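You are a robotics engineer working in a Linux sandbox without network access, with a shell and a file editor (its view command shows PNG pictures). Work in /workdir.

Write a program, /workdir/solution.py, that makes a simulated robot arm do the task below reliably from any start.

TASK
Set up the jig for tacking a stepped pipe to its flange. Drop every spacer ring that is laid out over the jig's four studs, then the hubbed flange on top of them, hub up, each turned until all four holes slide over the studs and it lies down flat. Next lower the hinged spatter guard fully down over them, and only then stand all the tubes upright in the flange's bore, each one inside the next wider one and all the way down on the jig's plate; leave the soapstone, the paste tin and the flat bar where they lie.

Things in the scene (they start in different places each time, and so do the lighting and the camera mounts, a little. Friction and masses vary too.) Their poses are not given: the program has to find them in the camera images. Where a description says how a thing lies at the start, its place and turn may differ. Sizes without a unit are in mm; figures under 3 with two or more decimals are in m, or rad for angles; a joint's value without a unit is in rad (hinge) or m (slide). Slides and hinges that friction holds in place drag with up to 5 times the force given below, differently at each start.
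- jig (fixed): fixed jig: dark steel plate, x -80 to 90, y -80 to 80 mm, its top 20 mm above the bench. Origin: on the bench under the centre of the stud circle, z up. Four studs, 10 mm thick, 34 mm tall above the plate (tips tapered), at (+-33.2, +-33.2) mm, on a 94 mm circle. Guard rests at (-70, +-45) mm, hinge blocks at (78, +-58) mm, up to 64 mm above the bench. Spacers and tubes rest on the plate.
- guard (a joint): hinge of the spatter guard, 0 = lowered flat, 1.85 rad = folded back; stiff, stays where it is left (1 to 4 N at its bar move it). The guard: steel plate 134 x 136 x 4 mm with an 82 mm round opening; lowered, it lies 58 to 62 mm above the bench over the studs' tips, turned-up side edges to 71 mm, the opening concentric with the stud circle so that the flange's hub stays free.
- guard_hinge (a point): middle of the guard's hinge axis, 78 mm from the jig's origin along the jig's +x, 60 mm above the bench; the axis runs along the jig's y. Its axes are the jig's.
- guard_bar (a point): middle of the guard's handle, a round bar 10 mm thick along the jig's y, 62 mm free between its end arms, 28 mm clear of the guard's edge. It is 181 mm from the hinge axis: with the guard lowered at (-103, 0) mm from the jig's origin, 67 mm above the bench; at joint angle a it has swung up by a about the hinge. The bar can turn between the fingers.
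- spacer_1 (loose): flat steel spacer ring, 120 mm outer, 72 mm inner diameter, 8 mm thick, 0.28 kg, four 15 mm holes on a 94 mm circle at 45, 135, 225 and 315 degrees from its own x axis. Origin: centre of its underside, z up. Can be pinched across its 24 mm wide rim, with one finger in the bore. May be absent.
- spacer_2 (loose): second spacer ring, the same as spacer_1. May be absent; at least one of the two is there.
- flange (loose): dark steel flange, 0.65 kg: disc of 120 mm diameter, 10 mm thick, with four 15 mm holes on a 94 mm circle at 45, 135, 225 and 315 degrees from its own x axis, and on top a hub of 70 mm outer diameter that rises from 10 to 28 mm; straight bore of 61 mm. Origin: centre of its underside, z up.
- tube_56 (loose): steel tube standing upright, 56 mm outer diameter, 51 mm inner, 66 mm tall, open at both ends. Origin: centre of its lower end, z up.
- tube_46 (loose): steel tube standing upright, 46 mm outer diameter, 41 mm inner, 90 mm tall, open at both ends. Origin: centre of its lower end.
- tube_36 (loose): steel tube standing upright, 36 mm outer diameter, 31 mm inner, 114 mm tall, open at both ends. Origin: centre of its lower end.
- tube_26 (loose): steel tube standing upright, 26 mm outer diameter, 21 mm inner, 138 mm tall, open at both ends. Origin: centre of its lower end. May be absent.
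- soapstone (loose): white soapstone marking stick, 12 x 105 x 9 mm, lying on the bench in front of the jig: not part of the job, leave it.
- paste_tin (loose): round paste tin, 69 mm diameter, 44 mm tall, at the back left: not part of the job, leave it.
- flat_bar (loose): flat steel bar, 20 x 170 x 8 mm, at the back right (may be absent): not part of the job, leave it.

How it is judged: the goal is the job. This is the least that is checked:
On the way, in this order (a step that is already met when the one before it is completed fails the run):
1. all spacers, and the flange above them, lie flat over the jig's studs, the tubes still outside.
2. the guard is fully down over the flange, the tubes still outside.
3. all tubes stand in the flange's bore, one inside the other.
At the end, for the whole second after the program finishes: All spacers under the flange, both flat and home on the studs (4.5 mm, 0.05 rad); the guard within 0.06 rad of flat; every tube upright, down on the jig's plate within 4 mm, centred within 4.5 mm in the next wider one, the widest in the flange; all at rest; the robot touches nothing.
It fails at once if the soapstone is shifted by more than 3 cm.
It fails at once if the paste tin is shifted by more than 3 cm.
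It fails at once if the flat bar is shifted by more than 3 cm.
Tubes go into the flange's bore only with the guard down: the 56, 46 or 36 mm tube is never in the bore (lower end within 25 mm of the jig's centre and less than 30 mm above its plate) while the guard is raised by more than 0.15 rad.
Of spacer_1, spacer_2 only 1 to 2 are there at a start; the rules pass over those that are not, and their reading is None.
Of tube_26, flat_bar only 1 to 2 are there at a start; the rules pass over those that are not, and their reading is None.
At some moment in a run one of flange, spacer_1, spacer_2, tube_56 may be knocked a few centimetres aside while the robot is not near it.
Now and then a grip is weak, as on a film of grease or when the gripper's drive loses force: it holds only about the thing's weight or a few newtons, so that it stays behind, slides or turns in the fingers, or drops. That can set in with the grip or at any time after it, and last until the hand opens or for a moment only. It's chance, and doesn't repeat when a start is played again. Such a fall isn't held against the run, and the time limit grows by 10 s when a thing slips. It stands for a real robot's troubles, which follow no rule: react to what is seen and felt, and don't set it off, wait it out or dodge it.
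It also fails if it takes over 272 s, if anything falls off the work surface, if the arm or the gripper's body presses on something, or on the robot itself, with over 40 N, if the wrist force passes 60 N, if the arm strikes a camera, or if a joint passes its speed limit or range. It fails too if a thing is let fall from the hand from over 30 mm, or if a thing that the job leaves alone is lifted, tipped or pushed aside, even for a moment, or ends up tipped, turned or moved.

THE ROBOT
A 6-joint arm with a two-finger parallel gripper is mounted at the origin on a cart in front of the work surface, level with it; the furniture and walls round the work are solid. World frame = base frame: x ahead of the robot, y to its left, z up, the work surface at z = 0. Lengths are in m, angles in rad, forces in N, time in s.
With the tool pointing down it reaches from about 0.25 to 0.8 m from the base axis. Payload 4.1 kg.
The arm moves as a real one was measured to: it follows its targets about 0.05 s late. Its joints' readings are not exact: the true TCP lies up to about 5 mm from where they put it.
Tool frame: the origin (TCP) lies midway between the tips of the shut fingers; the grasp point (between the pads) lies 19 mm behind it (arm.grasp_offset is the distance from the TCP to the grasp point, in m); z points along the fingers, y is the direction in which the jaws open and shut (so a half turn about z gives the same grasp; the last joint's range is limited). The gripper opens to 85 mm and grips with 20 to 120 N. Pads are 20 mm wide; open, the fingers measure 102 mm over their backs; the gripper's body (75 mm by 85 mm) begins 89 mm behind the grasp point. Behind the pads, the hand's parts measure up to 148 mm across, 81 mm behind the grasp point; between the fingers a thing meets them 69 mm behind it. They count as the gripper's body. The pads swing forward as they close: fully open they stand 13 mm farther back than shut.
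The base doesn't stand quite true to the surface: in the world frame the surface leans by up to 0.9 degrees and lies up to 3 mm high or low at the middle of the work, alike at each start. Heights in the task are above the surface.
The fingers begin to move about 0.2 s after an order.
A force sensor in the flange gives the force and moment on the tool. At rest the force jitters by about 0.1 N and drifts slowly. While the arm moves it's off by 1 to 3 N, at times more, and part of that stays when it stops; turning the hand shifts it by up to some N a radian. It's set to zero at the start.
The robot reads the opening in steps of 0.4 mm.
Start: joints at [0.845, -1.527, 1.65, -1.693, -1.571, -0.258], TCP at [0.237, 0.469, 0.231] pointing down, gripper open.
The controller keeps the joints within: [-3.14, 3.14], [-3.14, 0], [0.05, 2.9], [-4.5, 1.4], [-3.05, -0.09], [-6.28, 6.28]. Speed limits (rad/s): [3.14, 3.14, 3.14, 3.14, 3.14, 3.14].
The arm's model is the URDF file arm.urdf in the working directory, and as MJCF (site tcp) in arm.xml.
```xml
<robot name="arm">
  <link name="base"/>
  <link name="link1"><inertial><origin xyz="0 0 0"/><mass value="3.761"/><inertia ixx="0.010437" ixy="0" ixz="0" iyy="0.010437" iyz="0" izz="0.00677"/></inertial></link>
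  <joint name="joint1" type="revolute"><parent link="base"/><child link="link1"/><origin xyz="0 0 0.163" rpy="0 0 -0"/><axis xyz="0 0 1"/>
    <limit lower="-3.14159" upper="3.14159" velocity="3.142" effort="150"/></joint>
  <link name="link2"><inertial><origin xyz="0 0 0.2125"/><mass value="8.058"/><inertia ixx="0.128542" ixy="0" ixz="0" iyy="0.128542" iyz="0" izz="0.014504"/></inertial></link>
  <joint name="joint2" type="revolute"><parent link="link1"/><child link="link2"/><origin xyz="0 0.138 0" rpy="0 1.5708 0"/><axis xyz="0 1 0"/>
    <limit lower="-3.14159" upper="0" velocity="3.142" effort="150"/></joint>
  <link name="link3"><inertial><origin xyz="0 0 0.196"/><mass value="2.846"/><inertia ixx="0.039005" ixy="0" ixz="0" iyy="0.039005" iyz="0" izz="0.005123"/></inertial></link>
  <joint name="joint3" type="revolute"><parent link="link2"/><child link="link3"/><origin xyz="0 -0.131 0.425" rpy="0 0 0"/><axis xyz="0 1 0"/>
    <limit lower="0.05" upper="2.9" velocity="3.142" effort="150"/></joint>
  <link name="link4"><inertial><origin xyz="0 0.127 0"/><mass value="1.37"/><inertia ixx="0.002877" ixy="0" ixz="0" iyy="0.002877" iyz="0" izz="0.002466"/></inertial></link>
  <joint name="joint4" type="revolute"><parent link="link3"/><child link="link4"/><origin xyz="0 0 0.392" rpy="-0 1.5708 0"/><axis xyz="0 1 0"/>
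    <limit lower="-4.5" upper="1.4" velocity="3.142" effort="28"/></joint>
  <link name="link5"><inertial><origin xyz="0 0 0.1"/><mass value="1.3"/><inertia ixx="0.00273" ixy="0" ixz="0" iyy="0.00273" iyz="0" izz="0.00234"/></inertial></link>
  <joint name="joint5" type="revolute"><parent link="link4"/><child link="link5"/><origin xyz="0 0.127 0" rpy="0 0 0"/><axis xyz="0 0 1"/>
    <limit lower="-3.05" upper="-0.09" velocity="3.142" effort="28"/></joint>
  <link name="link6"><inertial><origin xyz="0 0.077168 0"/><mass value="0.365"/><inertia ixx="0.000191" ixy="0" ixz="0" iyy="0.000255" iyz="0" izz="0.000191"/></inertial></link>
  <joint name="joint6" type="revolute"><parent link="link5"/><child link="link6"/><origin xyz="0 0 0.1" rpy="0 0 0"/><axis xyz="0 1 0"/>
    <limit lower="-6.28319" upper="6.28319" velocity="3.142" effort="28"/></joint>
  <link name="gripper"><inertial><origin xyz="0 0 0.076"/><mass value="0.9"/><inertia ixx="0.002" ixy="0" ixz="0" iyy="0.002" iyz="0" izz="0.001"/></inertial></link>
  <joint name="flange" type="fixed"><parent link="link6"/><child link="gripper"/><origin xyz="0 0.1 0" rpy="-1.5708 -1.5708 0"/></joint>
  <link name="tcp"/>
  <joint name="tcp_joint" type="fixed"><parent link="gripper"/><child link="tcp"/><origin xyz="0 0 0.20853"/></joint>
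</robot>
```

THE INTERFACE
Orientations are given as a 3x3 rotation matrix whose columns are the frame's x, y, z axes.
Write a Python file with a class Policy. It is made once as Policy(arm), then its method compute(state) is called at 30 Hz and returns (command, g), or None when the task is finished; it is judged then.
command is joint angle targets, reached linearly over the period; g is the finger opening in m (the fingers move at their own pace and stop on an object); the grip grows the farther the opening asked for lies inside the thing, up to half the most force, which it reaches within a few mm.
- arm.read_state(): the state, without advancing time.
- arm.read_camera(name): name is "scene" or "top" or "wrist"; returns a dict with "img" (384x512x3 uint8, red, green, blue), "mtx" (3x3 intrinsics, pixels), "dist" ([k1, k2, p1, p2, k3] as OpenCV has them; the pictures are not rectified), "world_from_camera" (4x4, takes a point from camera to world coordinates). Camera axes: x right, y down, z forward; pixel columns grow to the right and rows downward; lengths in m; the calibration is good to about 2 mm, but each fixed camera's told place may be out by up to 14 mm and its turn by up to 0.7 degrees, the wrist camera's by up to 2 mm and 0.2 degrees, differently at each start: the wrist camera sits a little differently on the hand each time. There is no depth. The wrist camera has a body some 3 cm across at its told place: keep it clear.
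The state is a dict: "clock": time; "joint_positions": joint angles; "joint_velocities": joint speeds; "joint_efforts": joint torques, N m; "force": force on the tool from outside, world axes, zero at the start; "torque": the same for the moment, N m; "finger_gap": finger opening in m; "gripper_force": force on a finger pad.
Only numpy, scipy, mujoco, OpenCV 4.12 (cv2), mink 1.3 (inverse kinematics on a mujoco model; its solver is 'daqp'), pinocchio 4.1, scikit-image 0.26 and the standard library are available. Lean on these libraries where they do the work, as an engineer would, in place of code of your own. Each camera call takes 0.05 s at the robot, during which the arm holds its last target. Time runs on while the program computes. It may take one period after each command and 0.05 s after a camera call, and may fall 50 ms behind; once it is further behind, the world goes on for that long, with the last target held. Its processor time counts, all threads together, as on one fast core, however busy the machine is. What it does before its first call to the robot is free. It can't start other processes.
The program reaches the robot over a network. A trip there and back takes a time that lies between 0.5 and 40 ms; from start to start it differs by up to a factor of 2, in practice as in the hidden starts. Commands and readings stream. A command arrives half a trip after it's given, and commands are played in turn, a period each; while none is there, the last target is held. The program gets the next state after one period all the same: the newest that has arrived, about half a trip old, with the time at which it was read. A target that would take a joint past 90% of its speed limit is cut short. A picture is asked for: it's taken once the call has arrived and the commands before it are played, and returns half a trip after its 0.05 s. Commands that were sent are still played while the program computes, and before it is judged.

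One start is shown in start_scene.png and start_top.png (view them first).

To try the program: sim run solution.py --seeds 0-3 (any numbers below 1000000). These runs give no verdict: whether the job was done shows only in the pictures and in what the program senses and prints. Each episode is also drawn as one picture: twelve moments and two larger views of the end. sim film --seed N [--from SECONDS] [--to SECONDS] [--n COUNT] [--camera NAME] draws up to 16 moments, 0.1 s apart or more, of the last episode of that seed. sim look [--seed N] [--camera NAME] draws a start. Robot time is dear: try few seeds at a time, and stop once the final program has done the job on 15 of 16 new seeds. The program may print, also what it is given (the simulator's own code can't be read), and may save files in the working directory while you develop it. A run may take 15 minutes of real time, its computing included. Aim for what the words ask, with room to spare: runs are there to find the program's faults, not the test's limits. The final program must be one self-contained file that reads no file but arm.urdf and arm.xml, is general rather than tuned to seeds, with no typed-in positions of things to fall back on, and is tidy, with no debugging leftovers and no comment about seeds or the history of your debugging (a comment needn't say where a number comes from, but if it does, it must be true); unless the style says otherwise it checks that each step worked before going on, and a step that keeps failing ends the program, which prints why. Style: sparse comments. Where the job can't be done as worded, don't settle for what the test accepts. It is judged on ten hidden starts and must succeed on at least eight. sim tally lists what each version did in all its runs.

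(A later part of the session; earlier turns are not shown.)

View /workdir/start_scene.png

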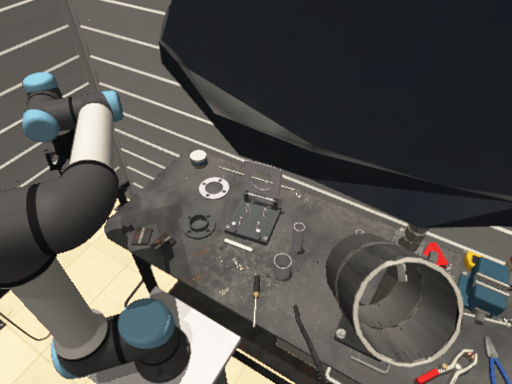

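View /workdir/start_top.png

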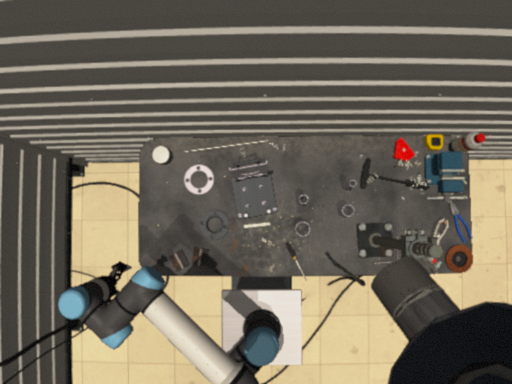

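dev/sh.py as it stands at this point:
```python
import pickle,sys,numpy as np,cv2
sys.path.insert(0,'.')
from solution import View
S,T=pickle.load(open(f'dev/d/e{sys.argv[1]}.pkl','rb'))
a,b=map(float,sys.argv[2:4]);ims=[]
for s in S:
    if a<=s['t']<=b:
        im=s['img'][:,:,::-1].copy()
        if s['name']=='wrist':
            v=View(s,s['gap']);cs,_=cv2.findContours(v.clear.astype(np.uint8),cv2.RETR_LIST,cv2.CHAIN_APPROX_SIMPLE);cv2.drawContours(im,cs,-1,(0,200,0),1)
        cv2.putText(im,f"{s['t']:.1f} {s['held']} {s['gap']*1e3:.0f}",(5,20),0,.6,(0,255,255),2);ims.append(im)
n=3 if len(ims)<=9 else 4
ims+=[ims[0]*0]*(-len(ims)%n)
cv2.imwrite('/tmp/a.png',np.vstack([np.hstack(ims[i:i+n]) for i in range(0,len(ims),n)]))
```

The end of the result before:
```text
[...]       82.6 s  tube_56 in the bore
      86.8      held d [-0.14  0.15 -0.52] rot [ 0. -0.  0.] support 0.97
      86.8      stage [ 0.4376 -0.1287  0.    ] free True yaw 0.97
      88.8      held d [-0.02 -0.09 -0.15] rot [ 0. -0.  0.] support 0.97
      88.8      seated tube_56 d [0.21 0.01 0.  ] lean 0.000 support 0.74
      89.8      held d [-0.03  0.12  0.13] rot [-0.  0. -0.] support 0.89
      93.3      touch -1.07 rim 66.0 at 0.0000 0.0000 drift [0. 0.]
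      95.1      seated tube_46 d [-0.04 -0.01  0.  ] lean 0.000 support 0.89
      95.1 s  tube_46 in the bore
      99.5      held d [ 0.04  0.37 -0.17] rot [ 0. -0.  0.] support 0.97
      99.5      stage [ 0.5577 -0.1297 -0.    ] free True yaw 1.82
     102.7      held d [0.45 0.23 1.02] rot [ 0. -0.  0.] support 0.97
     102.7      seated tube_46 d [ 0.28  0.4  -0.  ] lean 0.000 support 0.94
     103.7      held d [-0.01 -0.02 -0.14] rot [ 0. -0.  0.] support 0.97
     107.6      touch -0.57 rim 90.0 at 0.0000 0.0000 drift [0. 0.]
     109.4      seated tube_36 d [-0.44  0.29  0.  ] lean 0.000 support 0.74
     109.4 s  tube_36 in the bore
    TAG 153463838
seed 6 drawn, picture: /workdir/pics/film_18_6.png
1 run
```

```bash
cd /workdir; python dev/sh.py 3 68 126; cp /tmp/a.png /tmp/b.png; python dev/sh.py x2 0 8; cp /tmp/a.png /tmp/c.png;  python dev/sh.py x1 15 60; grep -n "find\|face" dev/log3.txt | sed -n 1,50p; cat dev/logx2.txt
```

View /tmp/b.png

View /tmp/c.png

View /tmp/a.png

```text
7:      15.6      face 2.26
8:      15.6      find spacer [ 0.5375  0.4205 -0.0014] match 1.00 support 0.95
9:      15.6      face 1.90
10:      15.6      find spacer [0.5579 0.2391 0.0002] match 0.99 support 0.84
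11:      15.6      face 1.90
12:      15.6      find spacer [0.5579 0.2391 0.0002] match 0.99 support 0.84
13:      15.6      face 0.99
14:      15.6      find flange [0.4121 0.203  0.    ] match 0.65 support 0.59
15:      15.6      find tube_56 [ 0.4175 -0.2412 -0.0007] match 0.64 support 0.62
16:      15.6      find tube_46 [ 0.5134 -0.2819 -0.0005] match 0.88 support 0.60
17:      15.6      find tube_36 [ 0.6067 -0.3652 -0.0001] match 0.93 support 0.73
18:      15.6      find tube_26 [ 0.5889 -0.159   0.0007] match 0.79 support 0.67
25:      21.5      face 2.05
26:      21.5      find spacer [ 0.5377  0.4209 -0.0003] match 0.98 support 0.76
36:      32.5      face 1.82
40:      34.0      face 1.81
41:      34.0      find spacer [ 0.558   0.2393 -0.0003] match 0.99 support 0.83
51:      44.0      face 1.53
55:      45.3      face 1.01
56:      45.3      find flange [0.4105 0.2028 0.    ] match 0.60 support 0.44
67:      55.8      face 1.01
80:      72.4      find tube_56 [ 0.3959 -0.1746 -0.0024] match 0.71 support 0.65
83:      74.0      find tube_56 [ 0.3963 -0.1751 -0.002 ] match 0.60 support 0.69
104:      87.5      find tube_46 [ 0.5149 -0.2811  0.0023] match 0.59 support 0.47
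106:      89.8      find tube_46 [ 0.5144 -0.2811  0.0019] match 0.65 support 0.71
109:      91.5      find tube_46 [ 0.515  -0.2818  0.0006] match 0.75 support 0.76
130:     105.6      find tube_36 [ 0.6083 -0.3645  0.002 ] match 0.73 support 0.77
142:     120.8      find tube_36 [ 0.5734 -0.0929  0.0006] match 0.66 support 0.65
158:     134.3      find tube_36 [ 0.574  -0.0928  0.0003] match 0.60 support 0.65
174:     148.1      find tube_36 [ 0.5739 -0.0927  0.0003] match 0.60 support 0.66
190:     161.6      find tube_36 [ 0.5739 -0.0927  0.0004] match 0.60 support 0.65
206:     175.1      find tube_36 [ 0.574  -0.093   0.0004] match 0.61 support 0.66
seed 12: ran (19.11 s, 3.25 s of it while the program computed)
  peaks (forces smoothed over 0.04 s; joint_speed as a share of its limit): {'wrist_N': 14.15, 'joint_speed': 0.59}
  printed:
       7.1      jig [0.5455 0.0167 0.0048] -0.1231702830663425 match 0.7971905469894409
      13.0      cal [0.5445 0.0153 0.003 ] [ 0.0139 -0.007   0.9999] mount [0.4341 1.3208 0.1572] zoom 1.004591074084128 support 0.8813760086526793
      14.9      touch 0.37
      15.4      face 2.18
      15.4      find spacer [0.618  0.2451 0.0019] match 1.00 support 0.96
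      15.4      face 2.33
      15.4      find spacer [0.4416 0.303  0.0003] match 0.99 support 0.89
      15.4      face 1.07
      15.4      face 2.33
      15.4      find spacer [0.4416 0.303  0.0003] match 0.99 support 0.89
      15.4      face 1.07
      15.4      face 1.02
      15.4      find flange [0.5329 0.4207 0.    ] match 0.77 support 0.63
      15.4      find tube_56 [ 0.449  -0.1807 -0.0006] match 0.78 support 0.74
      15.4      find tube_46 [ 0.543  -0.2106 -0.0002] match 0.92 support 0.63
      15.4      find tube_36 [ 0.5794 -0.3746  0.0003] match 0.88 support 0.50
    Stopped: the tube_36 was not found
    TAG 175460480
seed 12 drawn, picture: /workdir/pics/film_19_12.png
1 run
```

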